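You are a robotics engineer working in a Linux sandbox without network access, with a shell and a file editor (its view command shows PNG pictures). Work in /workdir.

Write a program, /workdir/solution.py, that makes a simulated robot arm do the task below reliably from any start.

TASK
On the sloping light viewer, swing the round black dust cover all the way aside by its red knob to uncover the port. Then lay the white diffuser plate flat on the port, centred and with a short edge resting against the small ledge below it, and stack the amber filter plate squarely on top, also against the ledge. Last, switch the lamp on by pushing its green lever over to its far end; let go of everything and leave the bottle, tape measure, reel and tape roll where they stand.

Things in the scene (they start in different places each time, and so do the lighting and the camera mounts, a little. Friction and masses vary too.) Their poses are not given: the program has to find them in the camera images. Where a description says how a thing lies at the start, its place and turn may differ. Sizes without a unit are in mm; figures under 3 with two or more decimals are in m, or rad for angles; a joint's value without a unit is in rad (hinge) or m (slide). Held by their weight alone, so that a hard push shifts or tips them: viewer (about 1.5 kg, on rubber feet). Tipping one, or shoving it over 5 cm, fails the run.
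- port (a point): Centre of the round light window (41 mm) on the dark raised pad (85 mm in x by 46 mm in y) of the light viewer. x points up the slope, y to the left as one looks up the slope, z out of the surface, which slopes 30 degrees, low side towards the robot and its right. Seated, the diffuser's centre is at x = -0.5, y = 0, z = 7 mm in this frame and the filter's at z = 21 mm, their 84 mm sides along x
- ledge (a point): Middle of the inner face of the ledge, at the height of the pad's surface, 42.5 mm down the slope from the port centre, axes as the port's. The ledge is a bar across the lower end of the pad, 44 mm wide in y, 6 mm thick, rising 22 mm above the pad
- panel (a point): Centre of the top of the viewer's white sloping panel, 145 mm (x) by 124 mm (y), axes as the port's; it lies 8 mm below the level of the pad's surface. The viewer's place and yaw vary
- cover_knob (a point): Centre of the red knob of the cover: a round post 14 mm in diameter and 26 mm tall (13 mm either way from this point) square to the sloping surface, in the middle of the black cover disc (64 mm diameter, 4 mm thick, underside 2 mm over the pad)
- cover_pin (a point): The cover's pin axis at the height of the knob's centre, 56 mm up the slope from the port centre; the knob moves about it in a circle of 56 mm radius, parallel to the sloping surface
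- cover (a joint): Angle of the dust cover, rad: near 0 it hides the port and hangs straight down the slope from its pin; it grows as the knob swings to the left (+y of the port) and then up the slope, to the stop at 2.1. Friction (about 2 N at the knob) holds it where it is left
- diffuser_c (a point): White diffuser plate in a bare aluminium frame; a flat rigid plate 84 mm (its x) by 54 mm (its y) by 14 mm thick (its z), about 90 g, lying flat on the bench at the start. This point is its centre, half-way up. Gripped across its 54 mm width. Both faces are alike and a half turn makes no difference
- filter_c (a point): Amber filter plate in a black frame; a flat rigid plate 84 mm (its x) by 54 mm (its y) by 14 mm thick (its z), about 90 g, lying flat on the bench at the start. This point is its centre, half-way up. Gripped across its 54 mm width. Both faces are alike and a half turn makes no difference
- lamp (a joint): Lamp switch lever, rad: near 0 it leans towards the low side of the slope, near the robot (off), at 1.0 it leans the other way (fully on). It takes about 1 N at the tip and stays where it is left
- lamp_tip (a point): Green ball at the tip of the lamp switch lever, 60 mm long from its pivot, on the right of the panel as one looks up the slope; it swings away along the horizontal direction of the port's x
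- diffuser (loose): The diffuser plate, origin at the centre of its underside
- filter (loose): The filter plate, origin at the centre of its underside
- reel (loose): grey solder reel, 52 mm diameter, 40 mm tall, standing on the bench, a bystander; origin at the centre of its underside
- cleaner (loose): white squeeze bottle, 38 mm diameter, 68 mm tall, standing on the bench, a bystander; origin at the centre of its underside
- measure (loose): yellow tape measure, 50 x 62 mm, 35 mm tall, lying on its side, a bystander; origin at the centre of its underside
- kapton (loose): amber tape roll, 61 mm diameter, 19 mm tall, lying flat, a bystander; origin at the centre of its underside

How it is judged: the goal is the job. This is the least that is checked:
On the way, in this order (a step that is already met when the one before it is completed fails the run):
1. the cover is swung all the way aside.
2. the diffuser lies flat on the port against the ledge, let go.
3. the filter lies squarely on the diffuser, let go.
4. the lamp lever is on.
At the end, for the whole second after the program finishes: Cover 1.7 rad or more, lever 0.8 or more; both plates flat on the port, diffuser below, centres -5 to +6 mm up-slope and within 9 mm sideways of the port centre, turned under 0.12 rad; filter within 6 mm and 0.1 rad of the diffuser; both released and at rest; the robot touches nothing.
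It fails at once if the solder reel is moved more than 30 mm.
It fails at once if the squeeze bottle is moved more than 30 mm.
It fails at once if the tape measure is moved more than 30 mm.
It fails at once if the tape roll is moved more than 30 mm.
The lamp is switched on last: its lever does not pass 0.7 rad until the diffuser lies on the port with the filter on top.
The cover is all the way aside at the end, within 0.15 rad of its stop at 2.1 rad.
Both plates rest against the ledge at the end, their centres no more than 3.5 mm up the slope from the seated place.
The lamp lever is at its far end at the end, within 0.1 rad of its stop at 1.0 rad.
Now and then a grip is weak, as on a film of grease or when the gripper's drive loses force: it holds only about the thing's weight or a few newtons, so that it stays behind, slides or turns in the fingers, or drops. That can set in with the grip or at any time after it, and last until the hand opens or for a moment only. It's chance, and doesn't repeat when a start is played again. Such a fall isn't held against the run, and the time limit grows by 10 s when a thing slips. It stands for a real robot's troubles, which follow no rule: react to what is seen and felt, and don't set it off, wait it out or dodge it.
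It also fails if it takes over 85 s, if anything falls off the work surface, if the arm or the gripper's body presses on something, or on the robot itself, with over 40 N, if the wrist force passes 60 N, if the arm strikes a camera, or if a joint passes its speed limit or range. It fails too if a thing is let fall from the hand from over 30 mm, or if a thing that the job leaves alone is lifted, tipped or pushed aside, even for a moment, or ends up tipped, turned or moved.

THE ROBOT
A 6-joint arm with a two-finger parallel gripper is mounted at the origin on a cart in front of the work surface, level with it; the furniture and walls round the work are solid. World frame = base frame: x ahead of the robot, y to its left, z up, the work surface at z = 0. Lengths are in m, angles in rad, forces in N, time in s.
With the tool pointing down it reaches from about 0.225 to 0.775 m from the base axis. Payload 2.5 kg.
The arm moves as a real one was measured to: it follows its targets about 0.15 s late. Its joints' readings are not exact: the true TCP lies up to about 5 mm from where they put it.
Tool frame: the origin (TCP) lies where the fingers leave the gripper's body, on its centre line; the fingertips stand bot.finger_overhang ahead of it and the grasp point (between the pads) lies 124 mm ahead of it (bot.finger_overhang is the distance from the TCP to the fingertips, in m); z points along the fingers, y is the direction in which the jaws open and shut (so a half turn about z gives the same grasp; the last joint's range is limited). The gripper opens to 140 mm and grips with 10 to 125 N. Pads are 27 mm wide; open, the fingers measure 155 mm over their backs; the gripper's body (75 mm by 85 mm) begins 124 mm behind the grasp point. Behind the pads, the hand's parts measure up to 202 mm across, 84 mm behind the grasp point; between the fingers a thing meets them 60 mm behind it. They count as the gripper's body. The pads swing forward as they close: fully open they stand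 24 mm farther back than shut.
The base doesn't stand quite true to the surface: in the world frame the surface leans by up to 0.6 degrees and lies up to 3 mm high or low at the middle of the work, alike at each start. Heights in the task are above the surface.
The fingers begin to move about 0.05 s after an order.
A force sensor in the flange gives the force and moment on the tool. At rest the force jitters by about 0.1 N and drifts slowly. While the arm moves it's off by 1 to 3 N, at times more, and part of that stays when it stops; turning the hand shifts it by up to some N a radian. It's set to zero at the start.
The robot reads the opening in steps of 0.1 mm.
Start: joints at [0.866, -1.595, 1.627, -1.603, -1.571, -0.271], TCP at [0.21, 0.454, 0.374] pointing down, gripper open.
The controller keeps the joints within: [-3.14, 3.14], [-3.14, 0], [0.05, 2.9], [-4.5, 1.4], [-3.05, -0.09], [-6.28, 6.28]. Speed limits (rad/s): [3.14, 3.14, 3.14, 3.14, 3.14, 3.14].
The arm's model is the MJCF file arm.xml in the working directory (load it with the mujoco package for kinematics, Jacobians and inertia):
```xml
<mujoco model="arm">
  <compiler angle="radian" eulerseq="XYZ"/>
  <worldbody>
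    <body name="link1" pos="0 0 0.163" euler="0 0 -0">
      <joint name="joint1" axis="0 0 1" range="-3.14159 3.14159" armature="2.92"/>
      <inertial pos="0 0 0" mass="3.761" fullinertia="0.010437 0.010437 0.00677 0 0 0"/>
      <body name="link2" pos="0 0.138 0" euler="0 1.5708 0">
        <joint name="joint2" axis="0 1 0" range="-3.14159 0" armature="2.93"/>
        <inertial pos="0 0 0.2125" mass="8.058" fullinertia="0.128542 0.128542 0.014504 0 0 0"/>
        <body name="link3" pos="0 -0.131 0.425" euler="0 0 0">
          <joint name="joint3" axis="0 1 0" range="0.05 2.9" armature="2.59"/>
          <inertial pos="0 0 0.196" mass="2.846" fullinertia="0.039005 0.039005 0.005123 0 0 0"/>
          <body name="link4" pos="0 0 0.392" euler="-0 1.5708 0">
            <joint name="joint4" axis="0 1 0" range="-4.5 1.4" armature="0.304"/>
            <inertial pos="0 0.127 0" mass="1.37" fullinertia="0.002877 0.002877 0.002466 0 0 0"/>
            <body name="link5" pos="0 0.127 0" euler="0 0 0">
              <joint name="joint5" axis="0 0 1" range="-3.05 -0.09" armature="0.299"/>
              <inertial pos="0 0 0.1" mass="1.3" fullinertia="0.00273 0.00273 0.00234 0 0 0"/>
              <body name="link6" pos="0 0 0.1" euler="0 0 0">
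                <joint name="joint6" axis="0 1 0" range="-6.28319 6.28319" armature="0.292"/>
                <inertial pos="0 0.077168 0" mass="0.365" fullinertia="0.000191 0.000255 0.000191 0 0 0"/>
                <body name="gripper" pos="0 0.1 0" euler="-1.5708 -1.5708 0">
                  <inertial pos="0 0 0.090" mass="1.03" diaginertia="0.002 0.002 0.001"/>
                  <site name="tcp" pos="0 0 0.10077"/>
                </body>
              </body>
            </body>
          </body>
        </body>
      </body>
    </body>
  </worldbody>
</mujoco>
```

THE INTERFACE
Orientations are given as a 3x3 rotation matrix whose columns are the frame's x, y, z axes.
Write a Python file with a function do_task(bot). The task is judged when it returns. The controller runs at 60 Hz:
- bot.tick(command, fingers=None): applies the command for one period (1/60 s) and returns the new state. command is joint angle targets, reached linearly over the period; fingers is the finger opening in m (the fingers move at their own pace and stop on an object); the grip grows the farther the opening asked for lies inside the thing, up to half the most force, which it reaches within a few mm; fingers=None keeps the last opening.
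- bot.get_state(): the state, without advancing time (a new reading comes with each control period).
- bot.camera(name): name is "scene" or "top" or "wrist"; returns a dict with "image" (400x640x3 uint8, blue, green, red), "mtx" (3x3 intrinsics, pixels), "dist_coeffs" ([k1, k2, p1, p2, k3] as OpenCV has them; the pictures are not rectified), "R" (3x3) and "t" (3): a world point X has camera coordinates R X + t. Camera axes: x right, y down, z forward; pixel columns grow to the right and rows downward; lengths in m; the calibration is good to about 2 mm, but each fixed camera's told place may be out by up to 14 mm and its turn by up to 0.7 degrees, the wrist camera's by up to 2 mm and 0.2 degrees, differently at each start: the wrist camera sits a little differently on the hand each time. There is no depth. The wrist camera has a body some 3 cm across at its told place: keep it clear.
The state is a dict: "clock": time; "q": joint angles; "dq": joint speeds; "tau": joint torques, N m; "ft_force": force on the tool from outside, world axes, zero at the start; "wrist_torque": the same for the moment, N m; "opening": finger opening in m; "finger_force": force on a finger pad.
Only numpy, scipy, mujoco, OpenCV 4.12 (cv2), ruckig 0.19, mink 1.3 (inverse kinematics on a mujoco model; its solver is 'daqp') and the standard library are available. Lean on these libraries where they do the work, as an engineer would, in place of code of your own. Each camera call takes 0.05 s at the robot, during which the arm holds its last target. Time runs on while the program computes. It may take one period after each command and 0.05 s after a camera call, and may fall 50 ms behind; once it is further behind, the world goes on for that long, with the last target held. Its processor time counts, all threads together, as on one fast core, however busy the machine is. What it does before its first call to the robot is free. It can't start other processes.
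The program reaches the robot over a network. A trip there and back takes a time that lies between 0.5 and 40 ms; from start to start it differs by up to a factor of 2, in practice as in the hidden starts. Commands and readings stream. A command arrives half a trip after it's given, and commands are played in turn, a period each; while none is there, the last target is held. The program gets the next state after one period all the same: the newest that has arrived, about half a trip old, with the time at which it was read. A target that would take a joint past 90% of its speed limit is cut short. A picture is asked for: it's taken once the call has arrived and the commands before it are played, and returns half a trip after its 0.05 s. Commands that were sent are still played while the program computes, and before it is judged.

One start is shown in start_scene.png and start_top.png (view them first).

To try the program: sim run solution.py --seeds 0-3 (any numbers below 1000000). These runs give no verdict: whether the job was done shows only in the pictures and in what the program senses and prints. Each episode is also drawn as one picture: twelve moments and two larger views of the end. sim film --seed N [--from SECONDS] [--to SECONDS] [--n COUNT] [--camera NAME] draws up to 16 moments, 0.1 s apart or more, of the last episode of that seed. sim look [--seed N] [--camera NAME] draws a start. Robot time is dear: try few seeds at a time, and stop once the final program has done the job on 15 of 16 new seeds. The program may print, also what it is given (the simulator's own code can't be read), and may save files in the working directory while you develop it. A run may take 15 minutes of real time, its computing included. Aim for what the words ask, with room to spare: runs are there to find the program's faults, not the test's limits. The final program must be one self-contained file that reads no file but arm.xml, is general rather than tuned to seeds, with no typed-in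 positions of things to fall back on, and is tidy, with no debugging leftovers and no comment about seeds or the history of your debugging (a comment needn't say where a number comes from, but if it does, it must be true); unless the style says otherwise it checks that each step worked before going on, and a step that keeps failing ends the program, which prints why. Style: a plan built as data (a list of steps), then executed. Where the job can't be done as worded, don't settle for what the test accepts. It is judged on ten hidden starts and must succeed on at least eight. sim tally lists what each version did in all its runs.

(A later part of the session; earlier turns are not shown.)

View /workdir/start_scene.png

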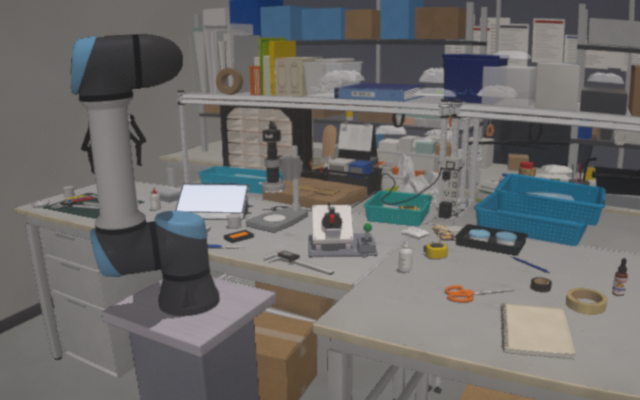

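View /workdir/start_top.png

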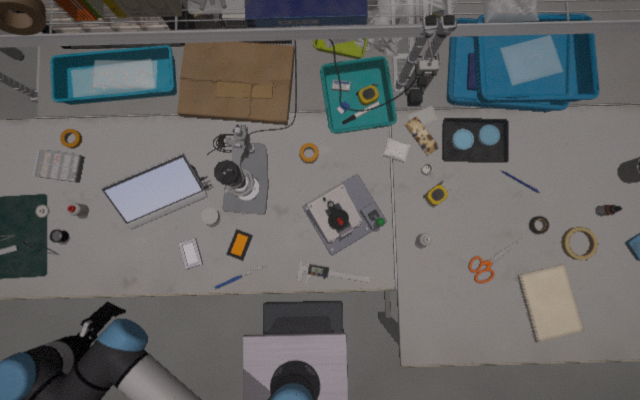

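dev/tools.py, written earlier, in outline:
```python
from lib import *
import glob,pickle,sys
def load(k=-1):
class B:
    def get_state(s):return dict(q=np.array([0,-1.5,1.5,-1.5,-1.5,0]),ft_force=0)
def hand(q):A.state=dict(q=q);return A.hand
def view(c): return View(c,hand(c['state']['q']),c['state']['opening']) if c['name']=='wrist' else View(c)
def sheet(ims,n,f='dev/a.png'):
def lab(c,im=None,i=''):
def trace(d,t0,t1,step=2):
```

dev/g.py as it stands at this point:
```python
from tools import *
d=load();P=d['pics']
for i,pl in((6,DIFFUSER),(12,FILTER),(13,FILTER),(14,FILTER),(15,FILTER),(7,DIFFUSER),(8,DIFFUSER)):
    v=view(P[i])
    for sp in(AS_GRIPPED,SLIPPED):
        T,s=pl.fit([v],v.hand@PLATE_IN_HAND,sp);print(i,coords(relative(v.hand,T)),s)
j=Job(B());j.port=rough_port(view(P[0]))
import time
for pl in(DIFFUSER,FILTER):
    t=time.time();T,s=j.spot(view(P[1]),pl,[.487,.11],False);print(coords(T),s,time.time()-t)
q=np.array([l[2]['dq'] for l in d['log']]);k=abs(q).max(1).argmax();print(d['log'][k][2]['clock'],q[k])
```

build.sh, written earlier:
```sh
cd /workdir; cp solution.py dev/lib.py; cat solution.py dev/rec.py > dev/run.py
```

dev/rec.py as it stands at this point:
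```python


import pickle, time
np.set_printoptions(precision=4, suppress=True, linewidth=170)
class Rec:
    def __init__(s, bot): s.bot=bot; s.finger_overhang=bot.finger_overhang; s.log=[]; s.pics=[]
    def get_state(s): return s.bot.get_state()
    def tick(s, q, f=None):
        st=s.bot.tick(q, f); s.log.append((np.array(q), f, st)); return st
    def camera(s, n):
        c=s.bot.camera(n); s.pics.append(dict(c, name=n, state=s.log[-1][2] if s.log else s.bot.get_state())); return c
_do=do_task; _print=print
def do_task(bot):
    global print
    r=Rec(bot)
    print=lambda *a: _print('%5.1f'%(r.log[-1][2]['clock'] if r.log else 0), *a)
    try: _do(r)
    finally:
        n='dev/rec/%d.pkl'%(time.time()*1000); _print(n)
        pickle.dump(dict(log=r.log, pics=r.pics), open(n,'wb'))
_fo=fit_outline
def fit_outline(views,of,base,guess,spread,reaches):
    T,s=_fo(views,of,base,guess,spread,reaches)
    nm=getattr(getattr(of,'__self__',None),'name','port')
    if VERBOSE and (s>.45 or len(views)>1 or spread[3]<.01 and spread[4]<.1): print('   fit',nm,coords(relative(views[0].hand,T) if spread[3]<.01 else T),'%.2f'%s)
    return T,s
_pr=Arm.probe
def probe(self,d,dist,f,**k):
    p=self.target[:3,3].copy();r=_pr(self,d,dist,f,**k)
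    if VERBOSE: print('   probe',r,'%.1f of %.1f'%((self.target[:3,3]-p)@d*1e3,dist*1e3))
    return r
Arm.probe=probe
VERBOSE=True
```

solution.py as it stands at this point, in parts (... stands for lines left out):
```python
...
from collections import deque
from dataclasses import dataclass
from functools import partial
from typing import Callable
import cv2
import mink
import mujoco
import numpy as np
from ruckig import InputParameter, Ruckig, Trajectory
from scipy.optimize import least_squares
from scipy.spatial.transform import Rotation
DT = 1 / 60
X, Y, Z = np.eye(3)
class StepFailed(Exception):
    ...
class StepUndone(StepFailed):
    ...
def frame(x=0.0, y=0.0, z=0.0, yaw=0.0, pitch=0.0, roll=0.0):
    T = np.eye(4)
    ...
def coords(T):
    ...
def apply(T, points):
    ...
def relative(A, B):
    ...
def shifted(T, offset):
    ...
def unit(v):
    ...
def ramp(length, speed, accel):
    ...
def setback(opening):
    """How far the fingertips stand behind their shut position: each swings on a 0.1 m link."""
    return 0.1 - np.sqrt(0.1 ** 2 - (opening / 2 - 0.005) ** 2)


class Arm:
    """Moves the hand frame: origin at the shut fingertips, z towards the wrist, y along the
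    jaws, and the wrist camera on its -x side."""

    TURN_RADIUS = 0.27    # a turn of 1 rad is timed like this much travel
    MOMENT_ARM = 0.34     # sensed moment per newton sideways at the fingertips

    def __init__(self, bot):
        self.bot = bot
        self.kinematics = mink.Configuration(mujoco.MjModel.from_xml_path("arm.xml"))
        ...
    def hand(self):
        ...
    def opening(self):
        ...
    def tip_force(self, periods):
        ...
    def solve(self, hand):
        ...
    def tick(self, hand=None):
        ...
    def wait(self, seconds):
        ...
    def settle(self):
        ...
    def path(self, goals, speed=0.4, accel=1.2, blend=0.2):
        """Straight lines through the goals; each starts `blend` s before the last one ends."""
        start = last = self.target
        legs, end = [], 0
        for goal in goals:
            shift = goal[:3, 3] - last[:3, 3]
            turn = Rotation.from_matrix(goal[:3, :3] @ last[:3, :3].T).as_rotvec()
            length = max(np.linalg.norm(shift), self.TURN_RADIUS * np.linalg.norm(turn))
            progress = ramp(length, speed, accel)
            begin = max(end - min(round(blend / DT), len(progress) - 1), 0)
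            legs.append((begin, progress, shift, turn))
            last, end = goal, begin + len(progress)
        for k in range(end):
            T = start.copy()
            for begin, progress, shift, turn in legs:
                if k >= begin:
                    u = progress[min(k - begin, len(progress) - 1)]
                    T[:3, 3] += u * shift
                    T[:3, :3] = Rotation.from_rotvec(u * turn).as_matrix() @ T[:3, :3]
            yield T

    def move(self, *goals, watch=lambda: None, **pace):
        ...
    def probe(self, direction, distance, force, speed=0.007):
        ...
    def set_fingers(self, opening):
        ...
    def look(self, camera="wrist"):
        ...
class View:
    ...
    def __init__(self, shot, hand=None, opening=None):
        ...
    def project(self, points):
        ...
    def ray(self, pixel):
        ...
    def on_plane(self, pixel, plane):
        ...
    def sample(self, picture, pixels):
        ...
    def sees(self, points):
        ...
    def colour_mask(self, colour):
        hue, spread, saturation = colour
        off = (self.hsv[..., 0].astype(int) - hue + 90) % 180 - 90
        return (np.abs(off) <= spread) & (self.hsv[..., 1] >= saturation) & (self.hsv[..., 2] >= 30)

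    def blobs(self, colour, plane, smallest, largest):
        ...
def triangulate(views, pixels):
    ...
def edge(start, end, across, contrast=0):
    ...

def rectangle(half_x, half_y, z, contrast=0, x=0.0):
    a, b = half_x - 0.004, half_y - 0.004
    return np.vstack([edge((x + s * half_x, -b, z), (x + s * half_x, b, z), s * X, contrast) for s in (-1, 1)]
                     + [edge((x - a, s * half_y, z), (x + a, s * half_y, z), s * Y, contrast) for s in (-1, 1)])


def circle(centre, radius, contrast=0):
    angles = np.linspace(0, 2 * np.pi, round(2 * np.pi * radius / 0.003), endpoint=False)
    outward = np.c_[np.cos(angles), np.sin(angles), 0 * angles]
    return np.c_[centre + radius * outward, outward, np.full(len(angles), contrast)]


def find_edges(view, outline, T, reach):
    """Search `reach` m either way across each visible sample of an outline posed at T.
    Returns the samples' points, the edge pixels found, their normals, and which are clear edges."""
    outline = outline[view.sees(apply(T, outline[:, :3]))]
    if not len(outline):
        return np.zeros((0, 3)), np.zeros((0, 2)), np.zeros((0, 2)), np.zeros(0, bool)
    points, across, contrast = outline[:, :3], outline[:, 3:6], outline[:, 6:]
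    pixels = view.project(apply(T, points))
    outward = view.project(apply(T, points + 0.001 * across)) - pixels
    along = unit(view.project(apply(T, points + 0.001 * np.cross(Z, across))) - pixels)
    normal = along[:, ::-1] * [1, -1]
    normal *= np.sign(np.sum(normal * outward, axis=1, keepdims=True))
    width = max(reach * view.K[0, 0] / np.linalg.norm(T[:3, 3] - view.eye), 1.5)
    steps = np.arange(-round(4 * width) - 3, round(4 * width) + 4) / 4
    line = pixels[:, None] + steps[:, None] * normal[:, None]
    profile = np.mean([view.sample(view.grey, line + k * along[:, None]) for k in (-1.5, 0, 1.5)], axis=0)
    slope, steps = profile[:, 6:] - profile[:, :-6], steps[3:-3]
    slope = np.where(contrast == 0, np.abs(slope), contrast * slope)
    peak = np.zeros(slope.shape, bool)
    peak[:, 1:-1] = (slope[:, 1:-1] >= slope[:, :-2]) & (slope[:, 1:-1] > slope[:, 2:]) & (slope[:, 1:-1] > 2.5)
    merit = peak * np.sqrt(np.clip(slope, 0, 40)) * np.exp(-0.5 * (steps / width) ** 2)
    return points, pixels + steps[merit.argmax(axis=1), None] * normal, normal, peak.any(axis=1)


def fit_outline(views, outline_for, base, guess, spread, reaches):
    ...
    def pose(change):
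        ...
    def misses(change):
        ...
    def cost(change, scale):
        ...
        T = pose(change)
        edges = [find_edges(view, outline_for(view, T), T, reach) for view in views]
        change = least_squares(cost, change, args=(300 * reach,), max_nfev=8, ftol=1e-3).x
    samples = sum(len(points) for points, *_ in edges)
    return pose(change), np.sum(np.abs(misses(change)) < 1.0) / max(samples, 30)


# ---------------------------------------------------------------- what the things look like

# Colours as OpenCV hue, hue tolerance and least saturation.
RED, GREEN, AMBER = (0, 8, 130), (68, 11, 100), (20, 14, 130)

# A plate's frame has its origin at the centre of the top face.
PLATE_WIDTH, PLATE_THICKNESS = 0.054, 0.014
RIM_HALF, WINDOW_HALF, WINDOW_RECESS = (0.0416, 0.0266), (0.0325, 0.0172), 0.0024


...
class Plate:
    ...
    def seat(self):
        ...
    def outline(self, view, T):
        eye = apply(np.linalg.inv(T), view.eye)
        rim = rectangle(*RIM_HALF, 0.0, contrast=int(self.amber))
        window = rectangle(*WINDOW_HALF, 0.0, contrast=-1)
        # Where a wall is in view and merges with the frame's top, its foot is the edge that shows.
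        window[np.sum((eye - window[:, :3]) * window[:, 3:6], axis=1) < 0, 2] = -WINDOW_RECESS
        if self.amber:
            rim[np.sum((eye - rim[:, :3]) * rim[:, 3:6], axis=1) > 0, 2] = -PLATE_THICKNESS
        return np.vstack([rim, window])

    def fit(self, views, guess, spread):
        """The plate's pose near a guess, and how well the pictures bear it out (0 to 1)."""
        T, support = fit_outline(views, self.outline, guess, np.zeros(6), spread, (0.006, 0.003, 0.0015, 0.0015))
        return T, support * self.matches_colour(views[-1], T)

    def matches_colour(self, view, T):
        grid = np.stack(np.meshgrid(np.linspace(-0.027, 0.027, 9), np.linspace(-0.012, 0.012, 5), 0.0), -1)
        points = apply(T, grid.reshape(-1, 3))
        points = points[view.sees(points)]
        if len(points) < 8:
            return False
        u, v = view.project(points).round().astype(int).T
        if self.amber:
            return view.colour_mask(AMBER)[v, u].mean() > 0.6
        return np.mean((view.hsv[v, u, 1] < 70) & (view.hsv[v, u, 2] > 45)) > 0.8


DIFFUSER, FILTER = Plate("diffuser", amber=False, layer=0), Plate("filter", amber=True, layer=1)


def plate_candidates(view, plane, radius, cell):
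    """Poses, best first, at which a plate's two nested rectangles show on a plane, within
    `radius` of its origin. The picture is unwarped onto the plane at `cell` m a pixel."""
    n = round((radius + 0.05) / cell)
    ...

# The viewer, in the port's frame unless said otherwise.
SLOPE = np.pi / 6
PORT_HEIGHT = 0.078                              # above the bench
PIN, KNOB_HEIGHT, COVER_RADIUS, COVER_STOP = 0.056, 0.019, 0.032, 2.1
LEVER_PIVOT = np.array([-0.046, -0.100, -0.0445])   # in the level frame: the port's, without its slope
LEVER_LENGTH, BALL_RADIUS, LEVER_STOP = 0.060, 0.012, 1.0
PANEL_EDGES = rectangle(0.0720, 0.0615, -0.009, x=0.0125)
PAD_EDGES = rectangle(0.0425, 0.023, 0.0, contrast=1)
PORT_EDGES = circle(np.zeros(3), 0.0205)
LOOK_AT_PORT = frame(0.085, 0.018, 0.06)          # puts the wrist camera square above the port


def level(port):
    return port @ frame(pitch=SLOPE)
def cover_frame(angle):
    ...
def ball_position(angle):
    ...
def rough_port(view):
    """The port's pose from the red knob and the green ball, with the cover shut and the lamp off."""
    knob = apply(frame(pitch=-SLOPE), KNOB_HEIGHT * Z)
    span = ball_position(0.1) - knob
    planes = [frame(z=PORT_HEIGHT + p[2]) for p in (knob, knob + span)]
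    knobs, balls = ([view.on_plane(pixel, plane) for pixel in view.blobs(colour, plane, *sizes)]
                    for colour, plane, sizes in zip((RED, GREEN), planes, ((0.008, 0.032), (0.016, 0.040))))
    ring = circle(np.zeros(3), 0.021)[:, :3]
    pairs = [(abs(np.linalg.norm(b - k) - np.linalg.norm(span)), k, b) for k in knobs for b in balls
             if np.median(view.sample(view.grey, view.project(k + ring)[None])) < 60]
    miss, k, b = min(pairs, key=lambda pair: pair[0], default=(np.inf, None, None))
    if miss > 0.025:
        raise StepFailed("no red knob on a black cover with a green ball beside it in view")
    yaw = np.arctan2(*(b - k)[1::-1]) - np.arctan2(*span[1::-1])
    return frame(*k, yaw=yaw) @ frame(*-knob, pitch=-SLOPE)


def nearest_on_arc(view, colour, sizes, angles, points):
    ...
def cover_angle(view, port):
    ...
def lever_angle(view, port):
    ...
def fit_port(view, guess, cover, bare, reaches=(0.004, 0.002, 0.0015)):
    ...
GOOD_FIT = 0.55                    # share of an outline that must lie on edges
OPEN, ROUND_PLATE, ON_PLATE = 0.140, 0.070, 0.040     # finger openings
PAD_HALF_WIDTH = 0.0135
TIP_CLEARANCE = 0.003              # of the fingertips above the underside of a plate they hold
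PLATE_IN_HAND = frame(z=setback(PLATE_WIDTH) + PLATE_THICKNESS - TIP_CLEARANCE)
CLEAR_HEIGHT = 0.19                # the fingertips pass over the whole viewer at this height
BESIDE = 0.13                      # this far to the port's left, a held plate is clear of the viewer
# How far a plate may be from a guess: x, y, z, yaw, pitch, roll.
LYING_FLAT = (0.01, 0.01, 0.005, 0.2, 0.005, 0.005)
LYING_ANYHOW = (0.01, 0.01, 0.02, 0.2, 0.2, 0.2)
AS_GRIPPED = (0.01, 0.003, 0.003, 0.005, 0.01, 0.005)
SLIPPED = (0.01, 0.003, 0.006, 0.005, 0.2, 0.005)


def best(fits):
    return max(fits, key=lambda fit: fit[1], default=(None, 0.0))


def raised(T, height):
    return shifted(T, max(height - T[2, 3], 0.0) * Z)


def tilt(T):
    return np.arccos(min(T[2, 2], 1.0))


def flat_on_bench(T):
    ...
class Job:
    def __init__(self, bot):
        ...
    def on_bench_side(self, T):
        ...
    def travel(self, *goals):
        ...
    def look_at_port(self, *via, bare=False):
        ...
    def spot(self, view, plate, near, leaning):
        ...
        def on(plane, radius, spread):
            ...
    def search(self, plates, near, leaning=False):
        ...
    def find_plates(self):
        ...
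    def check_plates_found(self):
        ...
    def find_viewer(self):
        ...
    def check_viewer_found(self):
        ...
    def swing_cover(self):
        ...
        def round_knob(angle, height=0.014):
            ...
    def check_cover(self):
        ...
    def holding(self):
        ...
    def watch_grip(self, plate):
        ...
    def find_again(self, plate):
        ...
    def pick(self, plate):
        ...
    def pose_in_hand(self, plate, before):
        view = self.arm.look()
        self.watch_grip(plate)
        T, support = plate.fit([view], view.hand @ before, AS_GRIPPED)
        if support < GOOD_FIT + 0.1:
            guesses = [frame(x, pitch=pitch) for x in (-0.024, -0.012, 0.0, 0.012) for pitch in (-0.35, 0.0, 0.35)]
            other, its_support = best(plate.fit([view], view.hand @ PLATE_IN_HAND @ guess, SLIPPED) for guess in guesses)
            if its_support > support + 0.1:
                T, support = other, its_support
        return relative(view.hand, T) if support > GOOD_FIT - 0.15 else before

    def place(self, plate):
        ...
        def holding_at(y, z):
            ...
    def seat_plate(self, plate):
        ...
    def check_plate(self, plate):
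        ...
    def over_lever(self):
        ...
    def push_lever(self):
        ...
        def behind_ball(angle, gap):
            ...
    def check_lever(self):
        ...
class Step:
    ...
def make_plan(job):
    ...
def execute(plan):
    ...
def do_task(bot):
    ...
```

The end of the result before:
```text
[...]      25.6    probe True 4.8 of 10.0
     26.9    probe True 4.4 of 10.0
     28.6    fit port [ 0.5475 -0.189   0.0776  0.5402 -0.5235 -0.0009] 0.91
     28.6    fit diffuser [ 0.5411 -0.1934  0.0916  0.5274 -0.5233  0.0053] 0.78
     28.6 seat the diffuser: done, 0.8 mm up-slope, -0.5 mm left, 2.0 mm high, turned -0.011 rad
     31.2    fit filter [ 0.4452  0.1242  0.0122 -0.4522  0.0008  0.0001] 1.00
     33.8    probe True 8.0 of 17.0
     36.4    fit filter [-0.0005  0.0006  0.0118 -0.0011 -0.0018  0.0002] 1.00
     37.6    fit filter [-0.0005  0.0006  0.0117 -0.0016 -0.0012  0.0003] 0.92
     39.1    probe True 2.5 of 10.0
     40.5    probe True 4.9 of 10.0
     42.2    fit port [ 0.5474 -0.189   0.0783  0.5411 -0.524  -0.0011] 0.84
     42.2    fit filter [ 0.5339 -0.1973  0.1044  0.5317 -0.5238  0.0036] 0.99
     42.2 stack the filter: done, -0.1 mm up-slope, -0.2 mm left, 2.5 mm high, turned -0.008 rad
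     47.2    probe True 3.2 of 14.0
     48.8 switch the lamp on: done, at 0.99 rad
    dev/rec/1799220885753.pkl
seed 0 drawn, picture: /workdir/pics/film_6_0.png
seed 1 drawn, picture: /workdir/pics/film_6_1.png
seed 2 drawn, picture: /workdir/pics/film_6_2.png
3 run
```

```bash
cd /workdir; cat > dev/g.py <<'E'
from tools import *
d=load('dev/rec/1799220841728.pkl');P=d['pics']
e=load('dev/rec/1799220884447.pkl');Q=e['pics']
sheet([P[1]['image'],P[2]['image'],Q[-1]['image'],Q[-2]['image']],2,'dev/b.png')
print([(i,round(c['state']['clock'],1)) for i,c in enumerate(Q)])
ims=[]
def sh(v,g,sp):
    T,s=DIFFUSER.fit([v],g,sp);print(s);ims.append(overlay(v,DIFFUSER.outline(v,T),T))
sh(view(P[1]),frame(0.4811,0.2642,0.0076,-0.2061),LYING_FLAT)
for i in(6,7):v=view(Q[i]);sh(v,v.hand@PLATE_IN_HAND,AS_GRIPPED)
sh(view(Q[8]),frame(0.492,-0.1525,0.0929,0.507,-0.5231),LYING_FLAT)
sheet(ims,2)
q=np.array([l[2]['dq'] for l in e['log']]);t=np.array([l[2]['clock'] for l in e['log']]);print(t[abs(q).max(1)>2.3].round(1))
E
python dev/g.py
```

View /workdir/dev/a.png

View /workdir/dev/b.png

```text
[(0, 0.0), (1, 2.5), (2, 4.8), (3, 5.8), (4, 14.2), (5, 16.9), (6, 22.2), (7, 23.6), (8, 28.7), (9, 31.3), (10, 36.7), (11, 37.9), (12, 42.6), (13, 49.2)]
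0.6397058823529411
0.6470588235294118
0.8155339805825242
0.7058823529411765
[ 3.4  3.4  3.4  3.4  3.4  3.5  3.5  3.5  3.5  3.5  3.6  3.6  3.6  3.6  3.6  3.6  3.6 29.8 29.8 29.8 29.8 29.8 29.9 29.9 29.9 29.9 29.9 30.  30.  30.  30.  30.  30.
 30.  30.1 30.1 30.1 30.1 30.1 30.2 30.2 30.2 30.2 35.8 35.8 35.8 35.8 35.8 35.8 35.8 35.9 35.9 35.9 35.9 35.9 36.  36.  36.  36.  36.  36. ]
```

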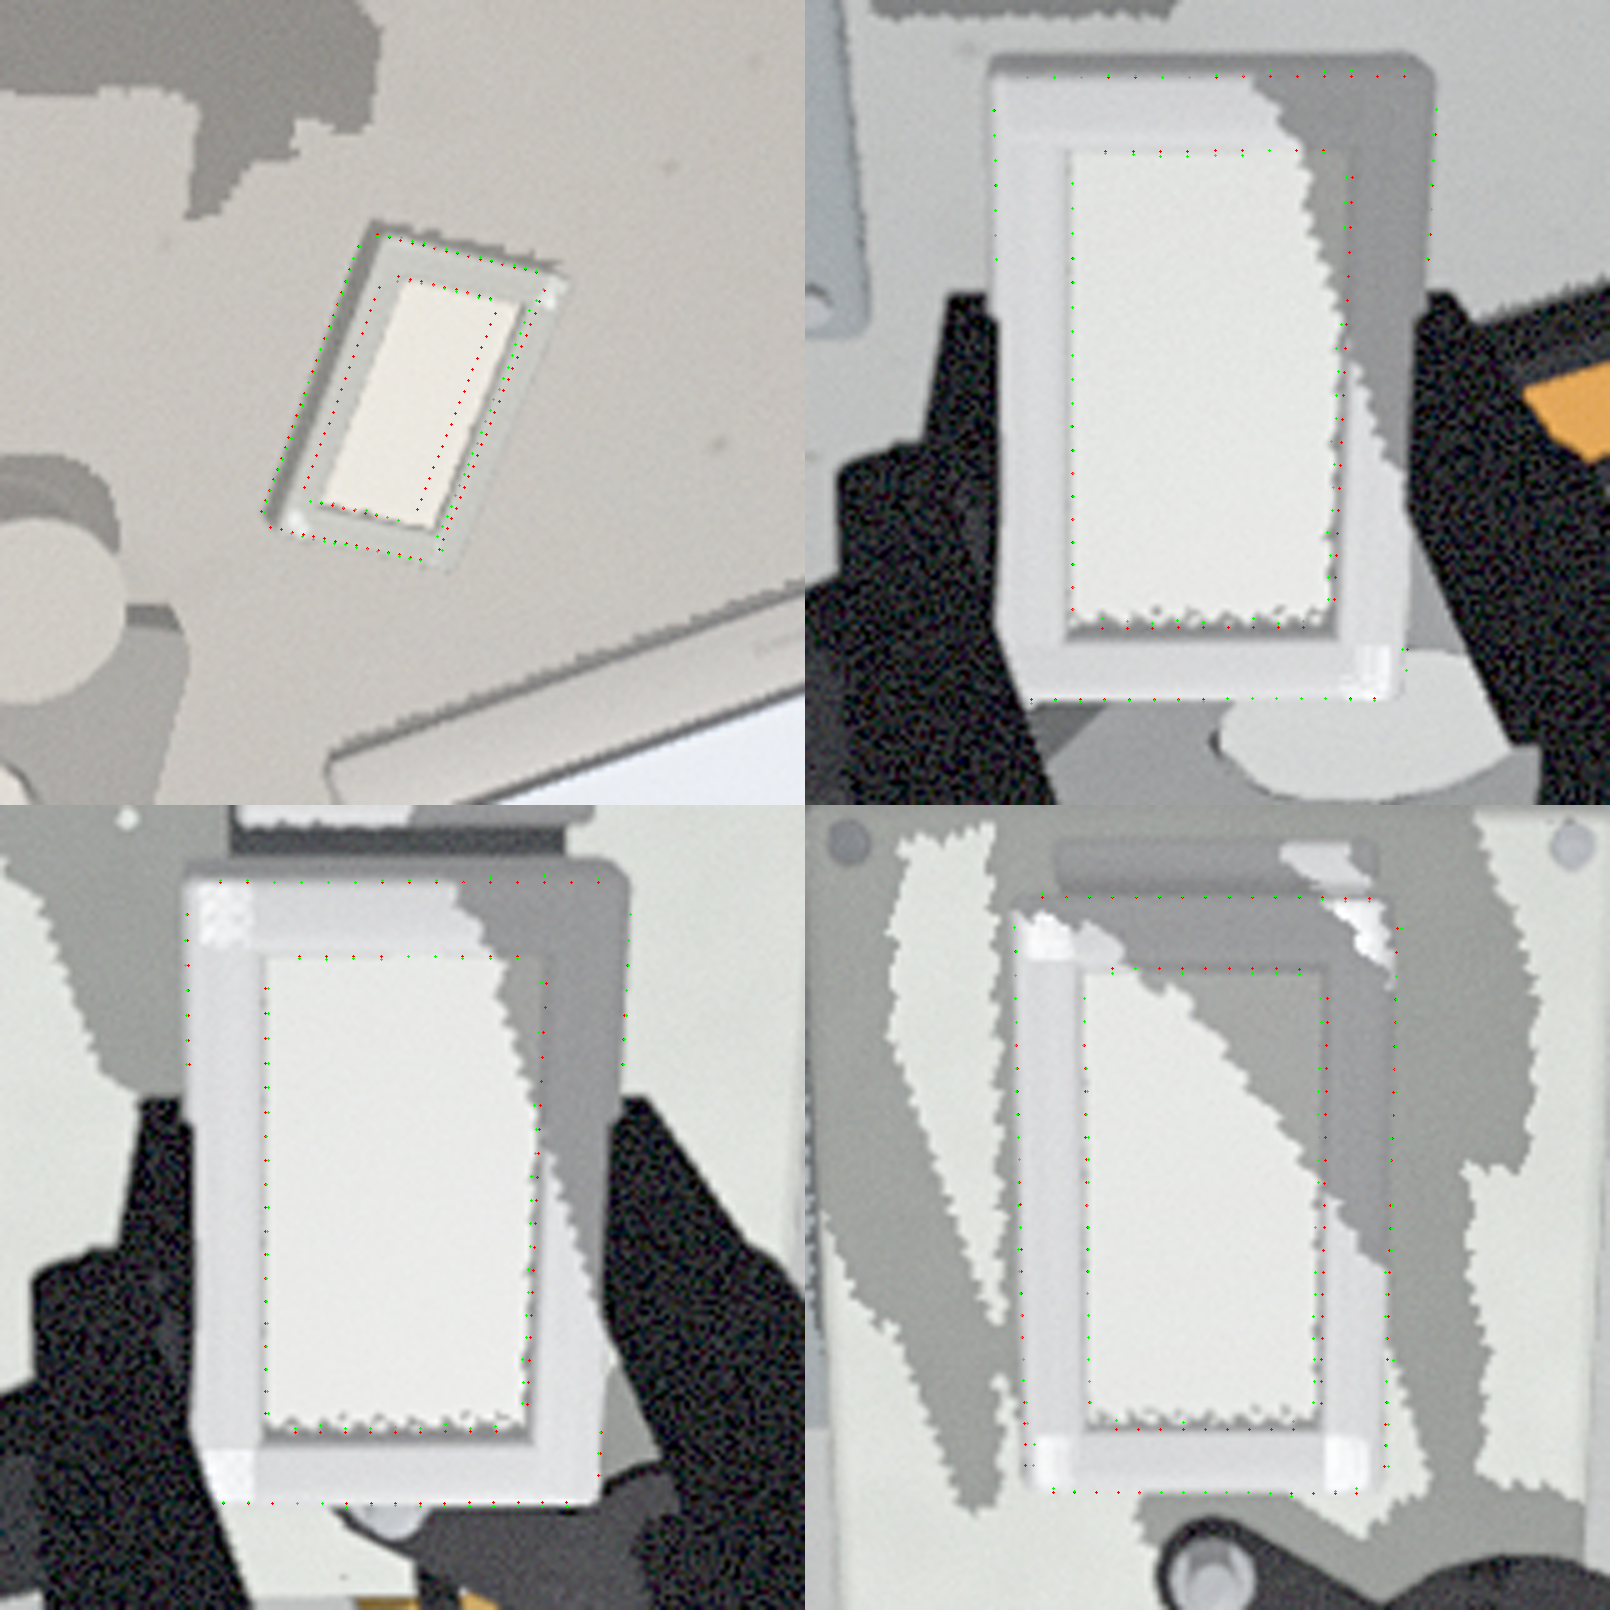

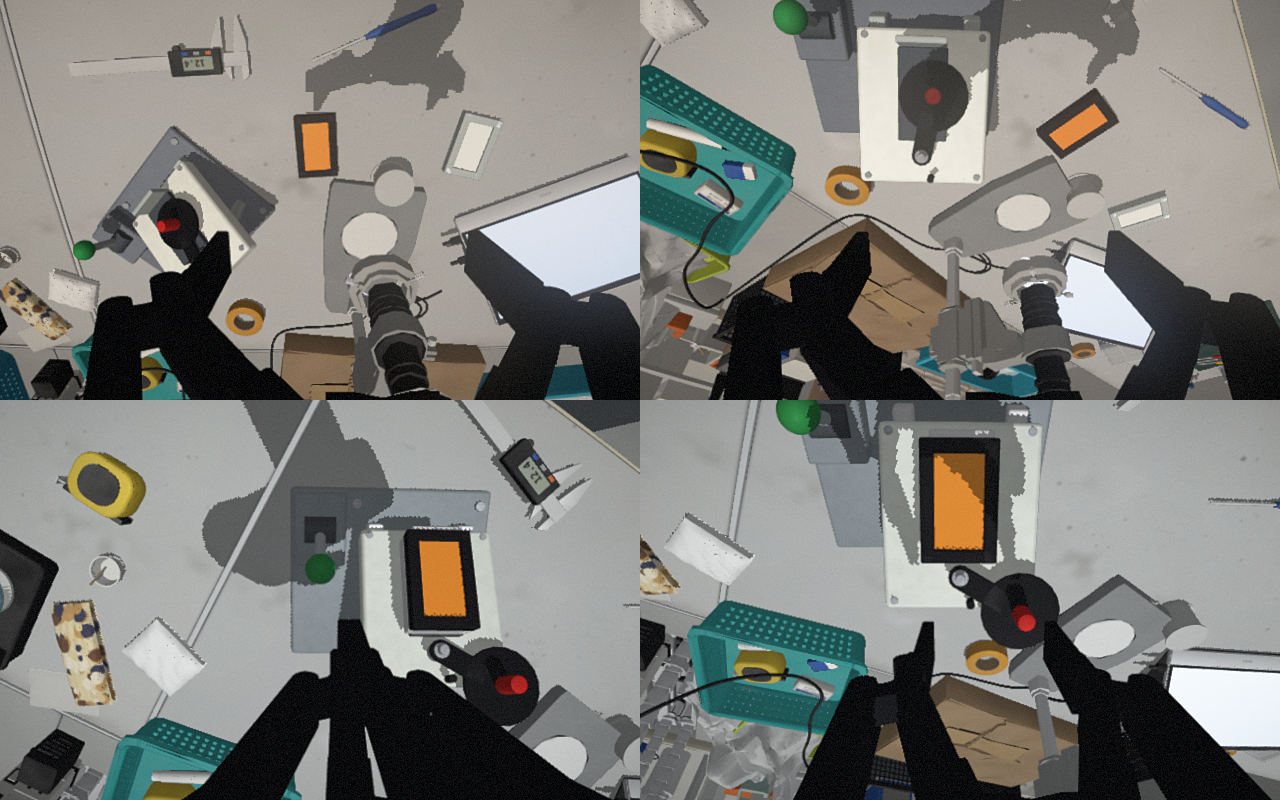

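```bash
cd /workdir; cat > dev/ed.py <<'E'
class Ed:
    def __enter__(s): s.t=open('solution.py').read(); return s
    def rep(s,a,b):
        assert s.t.count(a)==1,(s.t.count(a),a); s.t=s.t.replace(a,b)
    def between(s,a,b,new):
        i=s.t.index(a);j=s.t.index(b,i);s.t=s.t[:i]+new+s.t[j:]
    def __exit__(s,e,*a):
        if e is None: open('solution.py','w').write(s.t)
E
cat > dev/e.py <<'E'
from ed import *
with Ed() as e:
    e.rep("TURN_RADIUS = 0.27 ","TURN_RADIUS = 0.19 ")
    e.rep('''            length = max(np.linalg.norm(shift), self.TURN_RADIUS * np.linalg.norm(turn))
''','''            base_turn = np.arctan2(*goal[1::-1, 3]) - np.arctan2(*last[1::-1, 3])
            length = max(np.linalg.norm(shift), self.TURN_RADIUS * np.linalg.norm(turn - base_turn * Z))
''')
    e.rep("a turn of 1 rad is timed","a turn of the wrist by 1 rad is timed")
    e.rep("(0, 8, 130), (68, 11, 100), (20, 14, 130)","(0, 8, 65), (68, 11, 65), (20, 14, 100)")
    e.rep('''        return (np.abs(off) <= spread) & (self.hsv[..., 1] >= saturation) & (self.hsv[..., 2] >= 30)
''','''        chroma = self.hsv[..., 1] / 255 * self.hsv[..., 2]
        return (np.abs(off) <= spread) & (self.hsv[..., 1] >= saturation) & (chroma >= 22)
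''')
    e.rep("view.project(k + ring)[None])) < 60]","view.project(k + ring)[None])) < dark]")
    e.rep("    ring = circle(np.zeros(3), 0.021)[:, :3]\n","    ring, dark = circle(np.zeros(3), 0.021)[:, :3], 0.65 * np.median(view.grey)\n")
    e.between("def edge(","def circle(",'''def rectangle(half_x, half_y, z, contrast=0, x=0.0, samples=14):
    """Every side gets the same number of samples, so that the short ones count as much as the long."""
    sides = []
    for across, along in ((X, Y), (-X, Y), (Y, X), (-Y, X)):
        half = np.array([half_x, half_y, 0.0])
        ends = [x * X + z * Z + across * half + sign * along * (half - 0.004) for sign in (-1, 1)]
        sides.append(np.c_[np.linspace(*ends, samples), np.tile([*across, contrast], (samples, 1))])
    return np.vstack(sides)


''')
    e.rep("rectangle(0.0720, 0.0615, -0.009, x=0.0125)","rectangle(0.0720, 0.0615, -0.009, x=0.0125, samples=36)")
    e.rep("rectangle(0.0425, 0.023, 0.0, contrast=1)","rectangle(0.0425, 0.023, 0.0, contrast=1, samples=22)")
    e.rep("for k in (-1.5, 0, 1.5)]","for k in (-3, -1.5, 0, 1.5, 3)]")
    e.rep("(slope[:, 1:-1] > 2.5)","(slope[:, 1:-1] > 2.0)")
    e.rep('''        T, support = fit_outline(views, self.outline, guess, np.zeros(6), spread, (0.006, 0.003, 0.0015, 0.0015))
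        return T, support * self.matches_colour(views[-1], T)
''','''        fits = []
        for x, y in ((0, 0), (0.005, 0), (-0.005, 0), (0, 0.005), (0, -0.005))[:starts]:
            T, support = fit_outline(views, self.outline, guess, [x, y, 0, 0, 0, 0], spread, (0.004, 0.002, 0.0015))
            fits.append((T, support * self.matches_colour(views[-1], T)))
            if fits[-1][1] > 0.85:
                break
        return best(fits)
''')
    e.rep("def fit(self, views, guess, spread):","def fit(self, views, guess, spread, starts=5):")
    e.rep('''def best(fits):
    return max(fits, key=lambda fit: fit[1], default=(None, 0.0))


''','')
    e.rep('''

# ---------------------------------------------------------------- what the things look like''','''

def best(fits):
    return max(fits, key=lambda fit: fit[1], default=(None, 0.0))


# ---------------------------------------------------------------- what the things look like''')
    e.rep("view.hand @ before, AS_GRIPPED)","view.hand @ before, AS_GRIPPED, starts=3)")
    e.rep("PLATE_IN_HAND @ guess, SLIPPED) for guess in guesses)","PLATE_IN_HAND @ guess, SLIPPED, starts=1)\n                                      for guess in guesses)")
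    e.rep("for x in (-0.024, -0.012, 0.0, 0.012) for pitch in (-0.35, 0.0, 0.35)]","for x in np.arange(-0.028, 0.015, 0.007) for pitch in (-0.3, 0.0, 0.3)]")
E
python dev/e.py; python - <<'E'
s=open('/workdir/dev/rec.py').read()
a=s.index('_fo=fit_outline');b=s.index('_pr=Arm.probe')
s=s[:a]+'''_pf=Plate.fit
def pfit(self,views,guess,spread,starts=5):
    T,s=_pf(self,views,guess,spread,starts)
    if VERBOSE and starts>1 and (s>.4 or views[-1].opening<.1): print('   fit',self.name,coords(relative(views[0].hand,T) if spread[3]<.01 else T),'%.2f'%s)
    return T,s
Plate.fit=pfit
_fp=fit_port
def fit_port(*a):
    T,s=_fp(*a)
    if VERBOSE and len(a)<5: print('   port',coords(T),'%.2f'%s)
    return T,s
'''+s[b:]
open('/workdir/dev/rec.py','w').write(s)
E
sh dev/build.sh; cat > dev/g.py <<'E'
from tools import *
import time
d=load('dev/rec/1799220841728.pkl');P=d['pics']
e=load('dev/rec/1799220884447.pkl');Q=e['pics']
print(coords(rough_port(view(P[0]))),coords(rough_port(view(P[2]))),view(P[2]).hsv[96,293])
for i in [1]+list(range(3,15)):print(coords(rough_port(View(dict(P[0],image=cv2.imread('pics/look_%d.png'%i)))))[:4],end=' ')
j=Job(B());j.port=rough_port(view(P[0]))
T,s=j.spot(view(P[1]),DIFFUSER,[.48,.06],False);print(coords(T),s)
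for f in('dev/rec/1799220884447.pkl','dev/rec/1799220885753.pkl'):
  Q=load(f)['pics']
  for i in(6,7):
    v=view(Q[i]);T,s=DIFFUSER.fit([v],v.hand@PLATE_IN_HAND,AS_GRIPPED,3);print(coords(relative(v.hand,T)),s)
    t=time.time();print(sorted([round(float(DIFFUSER.fit([v],v.hand@PLATE_IN_HAND@frame(x,pitch=p),SLIPPED,1)[1]),2) for x in np.arange(-.028,.015,.007) for p in(-.3,0,.3)]),time.time()-t)
  port=Q[8];v=view(Q[8]);seat=v.hand@np.linalg.inv(LOOK_AT_PORT)@DIFFUSER.seat
  print(DIFFUSER.fit([v],seat,LYING_FLAT)[1],DIFFUSER.fit([view(Q[4])],seat,LYING_FLAT)[1])
E
python dev/g.py
```

```text
[ 0.5441 -0.0892  0.078   0.8685 -0.5236  0.    ] [ 0.5577 -0.11    0.078   0.8586 -0.5236  0.    ] [  3 145 127]
[ 0.5438 -0.0892  0.078   0.8687] [ 0.5277 -0.1767  0.078   0.5253] [ 0.463  -0.153   0.078   0.7208] [ 0.4973 -0.1448  0.078   0.5478] [ 0.4933 -0.0681  0.078   0.6138] [ 0.5278 -0.098   0.078   0.6052] [ 0.5109 -0.0428  0.078   0.5971] [ 0.4751 -0.0644  0.078   0.8113] [ 0.5007 -0.1338  0.078   0.7415] [ 0.5153 -0.1509  0.078   0.5719] [ 0.4609 -0.1111  0.078   0.4909] [ 0.5259 -0.0699  0.078   0.5396] [ 0.5036 -0.1221  0.078   0.6474] [ 0.4827  0.2699  0.0063 -0.2115  0.0003 -0.0012] 1.0
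[-0.0042  0.0014  0.017   0.0002 -0.0048 -0.0001] 0.6526315789473685
[0.24, 0.27, 0.28, 0.29, 0.33, 0.34, 0.35, 0.36, 0.37, 0.41, 0.44, 0.49, 0.52, 0.55, 0.57, 0.58, 0.59, 0.6, 0.62, 0.66, 0.7] 0.30013132095336914
[-0.0001  0.0012  0.0102  0.0004  0.0032 -0.0003] 0.8085106382978723
[0.32, 0.38, 0.39, 0.4, 0.4, 0.41, 0.41, 0.42, 0.42, 0.51, 0.52, 0.54, 0.56, 0.56, 0.56, 0.63, 0.64, 0.65, 0.68, 0.73, 0.77] 0.2936055660247803
0.7142857142857143 0.48214285714285715
[ 0.0002  0.0011  0.0086  0.0002 -0.0001 -0.0005] 0.7446808510638298
[0.26, 0.27, 0.29, 0.31, 0.31, 0.34, 0.35, 0.42, 0.45, 0.49, 0.5, 0.52, 0.53, 0.57, 0.57, 0.59, 0.62, 0.65, 0.66, 0.69, 0.73] 0.2987370491027832
[-0.0001  0.0011  0.0096 -0.0004  0.0019 -0.0003] 0.8404255319148937
[0.31, 0.37, 0.38, 0.42, 0.44, 0.44, 0.44, 0.44, 0.45, 0.49, 0.51, 0.53, 0.54, 0.57, 0.58, 0.61, 0.62, 0.64, 0.68, 0.69, 0.73] 0.28995728492736816
0.7410714285714286 0.4732142857142857
```

```bash
cd /workdir; cat > dev/e.py <<'E'
from ed import *
with Ed() as e:
    e.between("        eye = apply(np.linalg.inv(T), view.eye)\n        rim","    def fit(",'''        """The edges that show from this view. A wall that is in view has one at its foot, and one
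        at its top unless wall and top are both black."""
        eye = apply(np.linalg.inv(T), view.eye)
        edges = []
        for half, contrast, facing, height in ((RIM_HALF, int(self.amber), 1, PLATE_THICKNESS),
                                               (WINDOW_HALF, -1, -1, WINDOW_RECESS)):
            top, foot = rectangle(*half, 0.0, contrast), rectangle(*half, -height, contrast)
            apparent = facing * height * np.sum(unit(eye - top[:, :3]) * top[:, 3:6], axis=1)
            wall = apparent > (0.0 if self.amber else 0.0008)
            top[wall, 6] = 0
            edges += [top[~wall] if self.amber else top, foot[wall]]
        return np.vstack(edges)

''')
    e.between("        grid = np.stack(np.meshgrid(np.linspace(-0.027","DIFFUSER, FILTER =",'''        """Whether the window is amber, or else colourless and not much darker than its frame."""
        ring = rectangle(0.028, 0.013, 0.0, samples=8)
        inside, on_frame = apply(T, ring[:, :3]), apply(T, ring[:, :3] + 0.010 * ring[:, 3:6])
        seen = view.sees(inside) & view.sees(on_frame)
        if seen.sum() < 12:
            return False
        inside, on_frame = (tuple(view.project(p[seen]).round().astype(int).T[::-1]) for p in (inside, on_frame))
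        if self.amber:
            return view.colour_mask(AMBER)[inside].mean() > 0.6
        pale = (view.hsv[inside][:, 1] < 70) & (view.grey[inside] > np.maximum(0.65 * view.grey[on_frame], 40))
        return pale.mean() > 0.75


''')
E
python dev/e.py; sh dev/build.sh; python dev/g.py | tail -11; sim run dev/run.py --seeds 3-6
```

```text
[ 0.5438 -0.0892  0.078   0.8687] [ 0.5277 -0.1767  0.078   0.5253] [ 0.463  -0.153   0.078   0.7208] [ 0.4973 -0.1448  0.078   0.5478] [ 0.4933 -0.0681  0.078   0.6138] [ 0.5278 -0.098   0.078   0.6052] [ 0.5109 -0.0428  0.078   0.5971] [ 0.4751 -0.0644  0.078   0.8113] [ 0.5007 -0.1338  0.078   0.7415] [ 0.5153 -0.1509  0.078   0.5719] [ 0.4609 -0.1111  0.078   0.4909] [ 0.5259 -0.0699  0.078   0.5396] [ 0.5036 -0.1221  0.078   0.6474] [ 0.4836  0.2709  0.0037 -0.2087 -0.0005 -0.001 ] 0.9545454545454546
[-0.0007  0.0013  0.0127  0.002   0.0012 -0.0009] 0.7024793388429752
[0.21, 0.21, 0.24, 0.24, 0.26, 0.28, 0.3, 0.35, 0.37, 0.38, 0.41, 0.43, 0.45, 0.5, 0.52, 0.55, 0.55, 0.55, 0.62, 0.65, 0.75] 0.35985612869262695
[-0.0008  0.001   0.0131  0.0009  0.0037 -0.0001] 0.7540983606557377
[0.28, 0.32, 0.37, 0.38, 0.39, 0.4, 0.42, 0.42, 0.45, 0.47, 0.52, 0.53, 0.54, 0.54, 0.55, 0.57, 0.62, 0.63, 0.68, 0.7, 0.74] 0.37029027938842773
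0.7678571428571429 0.42857142857142855
[-0.0007  0.0011  0.0127  0.      0.0004 -0.0005] 0.6885245901639344
[0.0, 0.0, 0.0, 0.0, 0.22, 0.22, 0.24, 0.25, 0.26, 0.29, 0.32, 0.38, 0.46, 0.51, 0.53, 0.54, 0.6, 0.61, 0.7, 0.71, 0.72] 0.35407567024230957
[-0.0007  0.0011  0.0124 -0.001   0.0029 -0.0002] 0.7540983606557377
[0.0, 0.0, 0.0, 0.0, 0.35, 0.36, 0.38, 0.42, 0.45, 0.45, 0.46, 0.5, 0.51, 0.51, 0.52, 0.53, 0.53, 0.63, 0.65, 0.65, 0.73] 0.3672966957092285
0.6875 0.4375
seed 3: ran (50.27 s, 0.73 s of it while the program computed)
  peaks (forces smoothed over 0.04 s; joint_speed as a share of its limit): {'wrist_N': 15.34, 'joint_speed': 0.89}
  printed:
      2.5    fit filter [ 0.4583  0.1249  0.013   0.1741  0.0003 -0.0001] 1.00
      2.5    fit diffuser [ 0.4773  0.2302  0.0063 -0.2898  0.0008 -0.0012] 0.98
      2.5    fit diffuser [ 0.784   0.1661  0.014  -1.5026  0.0001  0.0001] 0.41
      2.5    fit diffuser [ 0.4981  0.162   0.0163 -0.2195  0.0001  0.0001] 0.49
      2.5 find the plates: done, filter at 0.458, 0.125, diffuser at 0.477, 0.230
      6.2    port [ 0.4873 -0.1668  0.0791  0.7017 -0.5229 -0.0023] 0.89
      6.2 find the viewer: done, port at 0.487, -0.167, yaw 0.70
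     11.7    probe True 5.3 of 10.0
     14.3    port [ 0.4872 -0.1666  0.079   0.7047 -0.5209 -0.0006] 0.96
     14.3 swing the cover aside: done, at 2.11 rad
     17.0    fit diffuser [ 0.4748  0.2302  0.0092 -0.2916  0.0001 -0.0015] 0.89
     19.3    probe True 6.1 of 17.0
     22.0    fit diffuser [-0.0011  0.0004  0.013   0.001  -0.0015 -0.0008] 0.75
     23.2    fit diffuser [-0.0014  0.0004  0.0135  0.0004 -0.0025 -0.001 ] 0.76
     24.9    probe True 3.8 of 10.0
     26.3    probe True 5.2 of 10.0
     28.1    port [ 0.4871 -0.1665  0.0787  0.7065 -0.5228 -0.001 ] 0.91
     28.1    fit diffuser [ 0.4813 -0.1726  0.0931  0.6976 -0.5227  0.0035] 0.68
     28.1 seat the diffuser: done, 0.4 mm up-slope, -0.9 mm left, 2.7 mm high, turned -0.008 rad
     30.6    fit filter [ 0.4565  0.1257  0.0132  0.1755  0.0011 -0.0001] 0.98
     33.3    probe True 8.9 of 17.0
     35.8    fit filter [-0.0004  0.0003  0.0123  0.0008 -0.0019 -0.0004] 0.95
     37.0    fit filter [-0.0004  0.0004  0.0121  0.0014 -0.0033 -0.0008] 0.86
     38.8    probe True 4.8 of 10.0
     40.2    probe True 4.8 of 10.0
     41.9    port [ 0.4872 -0.1664  0.0787  0.7059 -0.5231 -0.001 ] 0.88
     41.9    fit filter [ 0.4761 -0.1767  0.1044  0.7035 -0.523   0.0001] 0.88
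     41.9 stack the filter: done, 0.2 mm up-slope, -0.7 mm left, 1.9 mm high, turned -0.002 rad
     47.4    probe True 6.3 of 14.0
     48.9 switch the lamp on: done, at 1.03 rad
    dev/rec/1799221023772.pkl
seed 4: ran (49.72 s, 0.93 s of it while the program computed)
  peaks (forces smoothed over 0.04 s; joint_speed as a share of its limit): {'wrist_N': 14.12, 'joint_speed': 0.86}
  printed:
      2.6    fit filter [ 0.497   0.0619  0.0118 -0.1293  0.0005 -0.0008] 0.98
      2.6    fit diffuser [ 0.4553  0.2512  0.0055 -0.2996  0.0003 -0.0004] 0.71
      2.6    fit diffuser [ 0.7601  0.1984  0.0146 -1.5386 -0.0001  0.0002] 0.42
      2.6    fit diffuser [ 0.3512 -0.0365  0.0127 -1.5588 -0.0005  0.0001] 0.49
      2.6 find the plates: done, filter at 0.497, 0.062, diffuser at 0.455, 0.251
      6.2    port [ 0.549  -0.1673  0.076   0.5247 -0.5248 -0.0014] 0.83
      6.2 find the viewer: done, port at 0.549, -0.167, yaw 0.52
     11.7    probe True 5.0 of 10.0
     14.3    port [ 0.5486 -0.1667  0.0764  0.5351 -0.5235  0.001 ] 0.92
     14.3 swing the cover aside: done, at 2.12 rad
     17.0    fit diffuser [ 0.4529  0.2521  0.0073 -0.3018 -0.0005 -0.001 ] 0.71
     19.2    probe True 4.4 of 17.0
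     21.8    fit diffuser [-0.001   0.0009  0.0115  0.0002  0.0024 -0.0001] 0.77
     23.0    fit diffuser [-0.0009  0.0007  0.0112  0.0009  0.0043 -0.0004] 0.74
     24.8    probe True 2.5 of 10.0
     26.7    probe True 5.4 of 10.0
     28.4    port [ 0.5489 -0.1662  0.0756  0.5315 -0.5236 -0.0001] 0.91
     28.4    fit diffuser [ 0.5442 -0.1708  0.0843  0.5263 -0.5235  0.0025] 0.71
     28.4 seat the diffuser: done, -0.7 mm up-slope, -1.6 mm left, -3.2 mm high, turned -0.004 rad
     30.8    fit filter [ 0.4951  0.0629  0.0113 -0.1301  0.0012 -0.001 ] 0.98
     33.2    probe True 6.6 of 17.0
     35.6    fit filter [-0.0006  0.0003  0.0104  0.0007 -0.0003 -0.0003] 1.00
     36.8    fit filter [-0.0005  0.0004  0.0094  0.0015 -0.0001 -0.0007] 0.91
     38.4    probe True 3.4 of 10.0
     39.8    probe True 5.3 of 10.0
     41.6    port [ 0.5487 -0.1663  0.0764  0.5322 -0.5242 -0.0007] 0.91
     41.6    fit filter [ 0.5353 -0.1748  0.1021  0.5292 -0.5242  0.0007] 0.83
     41.6 stack the filter: done, -0.4 mm up-slope, -0.6 mm left, 2.2 mm high, turned -0.003 rad
     46.8    probe True 4.3 of 14.0
     48.3 switch the lamp on: done, at 0.98 rad
    dev/rec/1799221021588.pkl
seed 5: ran (64.16 s, 1.29 s of it while the program computed)
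  peaks (forces smoothed over 0.04 s; joint_speed as a share of its limit): {'wrist_N': 17.07, 'joint_speed': 0.89}
  printed:
      2.3    fit filter [ 0.3852  0.3465  0.0101 -0.1893  0.0006 -0.0002] 1.00
      2.3    fit diffuser [ 0.4299  0.139   0.0093 -0.4921  0.0004  0.0005] 0.82
      2.3    fit diffuser [ 0.5423  0.4891  0.016  -1.1884  0.0003  0.0002] 0.41
      2.3 find the plates: done, filter at 0.385, 0.346, diffuser at 0.430, 0.139
      6.2    port [ 0.5231 -0.0796  0.076   0.5998 -0.525   0.0005] 0.90
      6.2 find the viewer: done, port at 0.523, -0.080, yaw 0.60
     12.1    probe True 7.1 of 10.0
     14.7    port [ 0.5235 -0.0798  0.0755  0.5991 -0.5234 -0.0007] 0.96
     14.7 swing the cover aside: done, at 2.12 rad
     17.2    fit diffuser [ 0.429   0.1381  0.0095 -0.4845 -0.0001 -0.    ] 0.89
     19.5    probe True 5.4 of 17.0
     22.0    fit diffuser [-0.0011 -0.      0.0117 -0.0004 -0.0008 -0.0001] 0.69
     23.2    fit diffuser [-0.0012 -0.0001  0.0122 -0.0004 -0.0006 -0.0004] 0.67
     24.9    probe True 2.1 of 10.0
     26.8    probe True 5.4 of 10.0
     28.5    port [ 0.5233 -0.0797  0.0762  0.6017 -0.5242 -0.0009] 0.88
     28.5    fit diffuser [ 0.5159 -0.0842  0.0765  0.5932 -0.5241  0.0033] 0.69
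     28.5 seat the diffuser: the diffuser is off its seat: -6.8 mm up-slope, 0.5 mm left, -9.3 mm high, turned -0.007 rad
     30.1    fit diffuser [ 0.5156 -0.0841  0.078   0.6006 -0.4777 -0.0096] 0.66
     34.1    probe False 28.8 of 28.8
     35.5    fit diffuser [0.0043 0.0016 0.0117 0.0003 0.0044 0.0003] 0.50
     38.9    probe True 9.3 of 10.0
     40.2    probe True 4.0 of 10.0
     41.9    port [ 0.5237 -0.0796  0.0752  0.5994 -0.5233 -0.0003] 0.92
     41.9    fit diffuser [ 0.5182 -0.0836  0.0854  0.5931 -0.5232  0.0029] 0.71
     41.9 seat the diffuser: done, -0.3 mm up-slope, -0.2 mm left, -1.7 mm high, turned -0.006 rad
     44.7    fit filter [ 0.3838  0.3463  0.0095 -0.1885  0.0017  0.    ] 1.00
     47.2    probe True 7.3 of 17.0
     49.9    fit filter [-0.0003  0.0008  0.0112  0.0002 -0.002  -0.0004] 0.89
     51.1    fit filter [-0.0004  0.0008  0.0111  0.0006 -0.0022 -0.0006] 0.95
     52.7    probe True 2.8 of 10.0
     54.1    probe True 5.0 of 10.0
     55.8    port [ 0.5235 -0.0797  0.076   0.6007 -0.5239 -0.0008] 0.89
     55.8    fit filter [ 0.5108 -0.0886  0.1015  0.5959 -0.5239  0.0015] 0.95
     55.8 stack the filter: done, -0.2 mm up-slope, -0.3 mm left, 1.9 mm high, turned -0.004 rad
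     61.3    probe True 6.2 of 14.0
     62.8 switch the lamp on: done, at 1.00 rad
    dev/rec/1799221035767.pkl
seed 6: ran (49.57 s, 0.78 s of it while the program computed)
  peaks (forces smoothed over 0.04 s; joint_speed as a share of its limit): {'wrist_N': 14.26, 'joint_speed': 0.82}
  printed:
      2.4    fit filter [ 0.4494  0.2495  0.0129  0.3483  0.0008 -0.0002] 1.00
      2.4    fit diffuser [ 0.4932  0.0872  0.0132  0.3574 -0.0004  0.0003] 0.64
      2.4    fit diffuser [ 0.7562  0.1972  0.017   1.3251  0.0003 -0.0001] 0.52
      2.4 find the plates: done, filter at 0.449, 0.249, diffuser at 0.493, 0.087
      6.2    port [ 0.5519 -0.1242  0.0786  0.6044 -0.5249  0.0004] 0.89
      6.2 find the viewer: done, port at 0.552, -0.124, yaw 0.60
     11.8    probe True 6.1 of 10.0
     14.4    port [ 0.5521 -0.1243  0.079   0.5997 -0.5253  0.0009] 0.93
     14.4 swing the cover aside: done, at 2.12 rad
     16.6    fit diffuser [ 0.4945  0.0884  0.0086  0.3527 -0.0014  0.0004] 0.59
     18.8    probe True 4.0 of 17.0
     21.0    fit diffuser [-0.0021  0.      0.0137  0.0001  0.0032 -0.0006] 0.78
     22.2    fit diffuser [-0.0022 -0.0001  0.014  -0.0001  0.0102 -0.0007] 0.75
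     24.0    probe True 2.7 of 10.0
     25.9    probe True 5.4 of 10.0
     27.6    port [ 0.5527 -0.124   0.078   0.6021 -0.5246 -0.0007] 0.92
     27.6    fit diffuser [ 0.5473 -0.1273  0.0867  0.5987 -0.5241  0.001 ] 0.71
     27.6 seat the diffuser: done, -0.6 mm up-slope, 0.4 mm left, -3.3 mm high, turned -0.003 rad
     30.2    fit filter [ 0.4476  0.2496  0.0123  0.3498  0.0014 -0.0002] 1.00
     33.0    probe True 9.1 of 17.0
     35.5    fit filter [-0.0006  0.0009  0.013   0.0005 -0.0018 -0.0003] 1.00
     36.7    fit filter [-0.0006  0.001   0.0128  0.0012 -0.0021 -0.0009] 0.95
     38.3    probe True 3.2 of 10.0
     39.7    probe True 5.1 of 10.0
     41.4    port [ 0.5526 -0.1241  0.0785  0.6042 -0.5249 -0.0005] 0.89
     41.4    fit filter [ 0.5399 -0.1336  0.1045  0.5943 -0.5248  0.0043] 0.93
     41.4 stack the filter: done, -0.2 mm up-slope, -0.6 mm left, 2.5 mm high, turned -0.009 rad
     46.7    probe True 4.8 of 14.0
     48.2 switch the lamp on: done, at 1.00 rad
    dev/rec/1799221022020.pkl
seed 3 drawn, picture: /workdir/pics/film_10_3.png
seed 4 drawn, picture: /workdir/pics/film_10_4.png
seed 5 drawn, picture: /workdir/pics/film_10_5.png
seed 6 drawn, picture: /workdir/pics/film_10_6.png
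4 run
```

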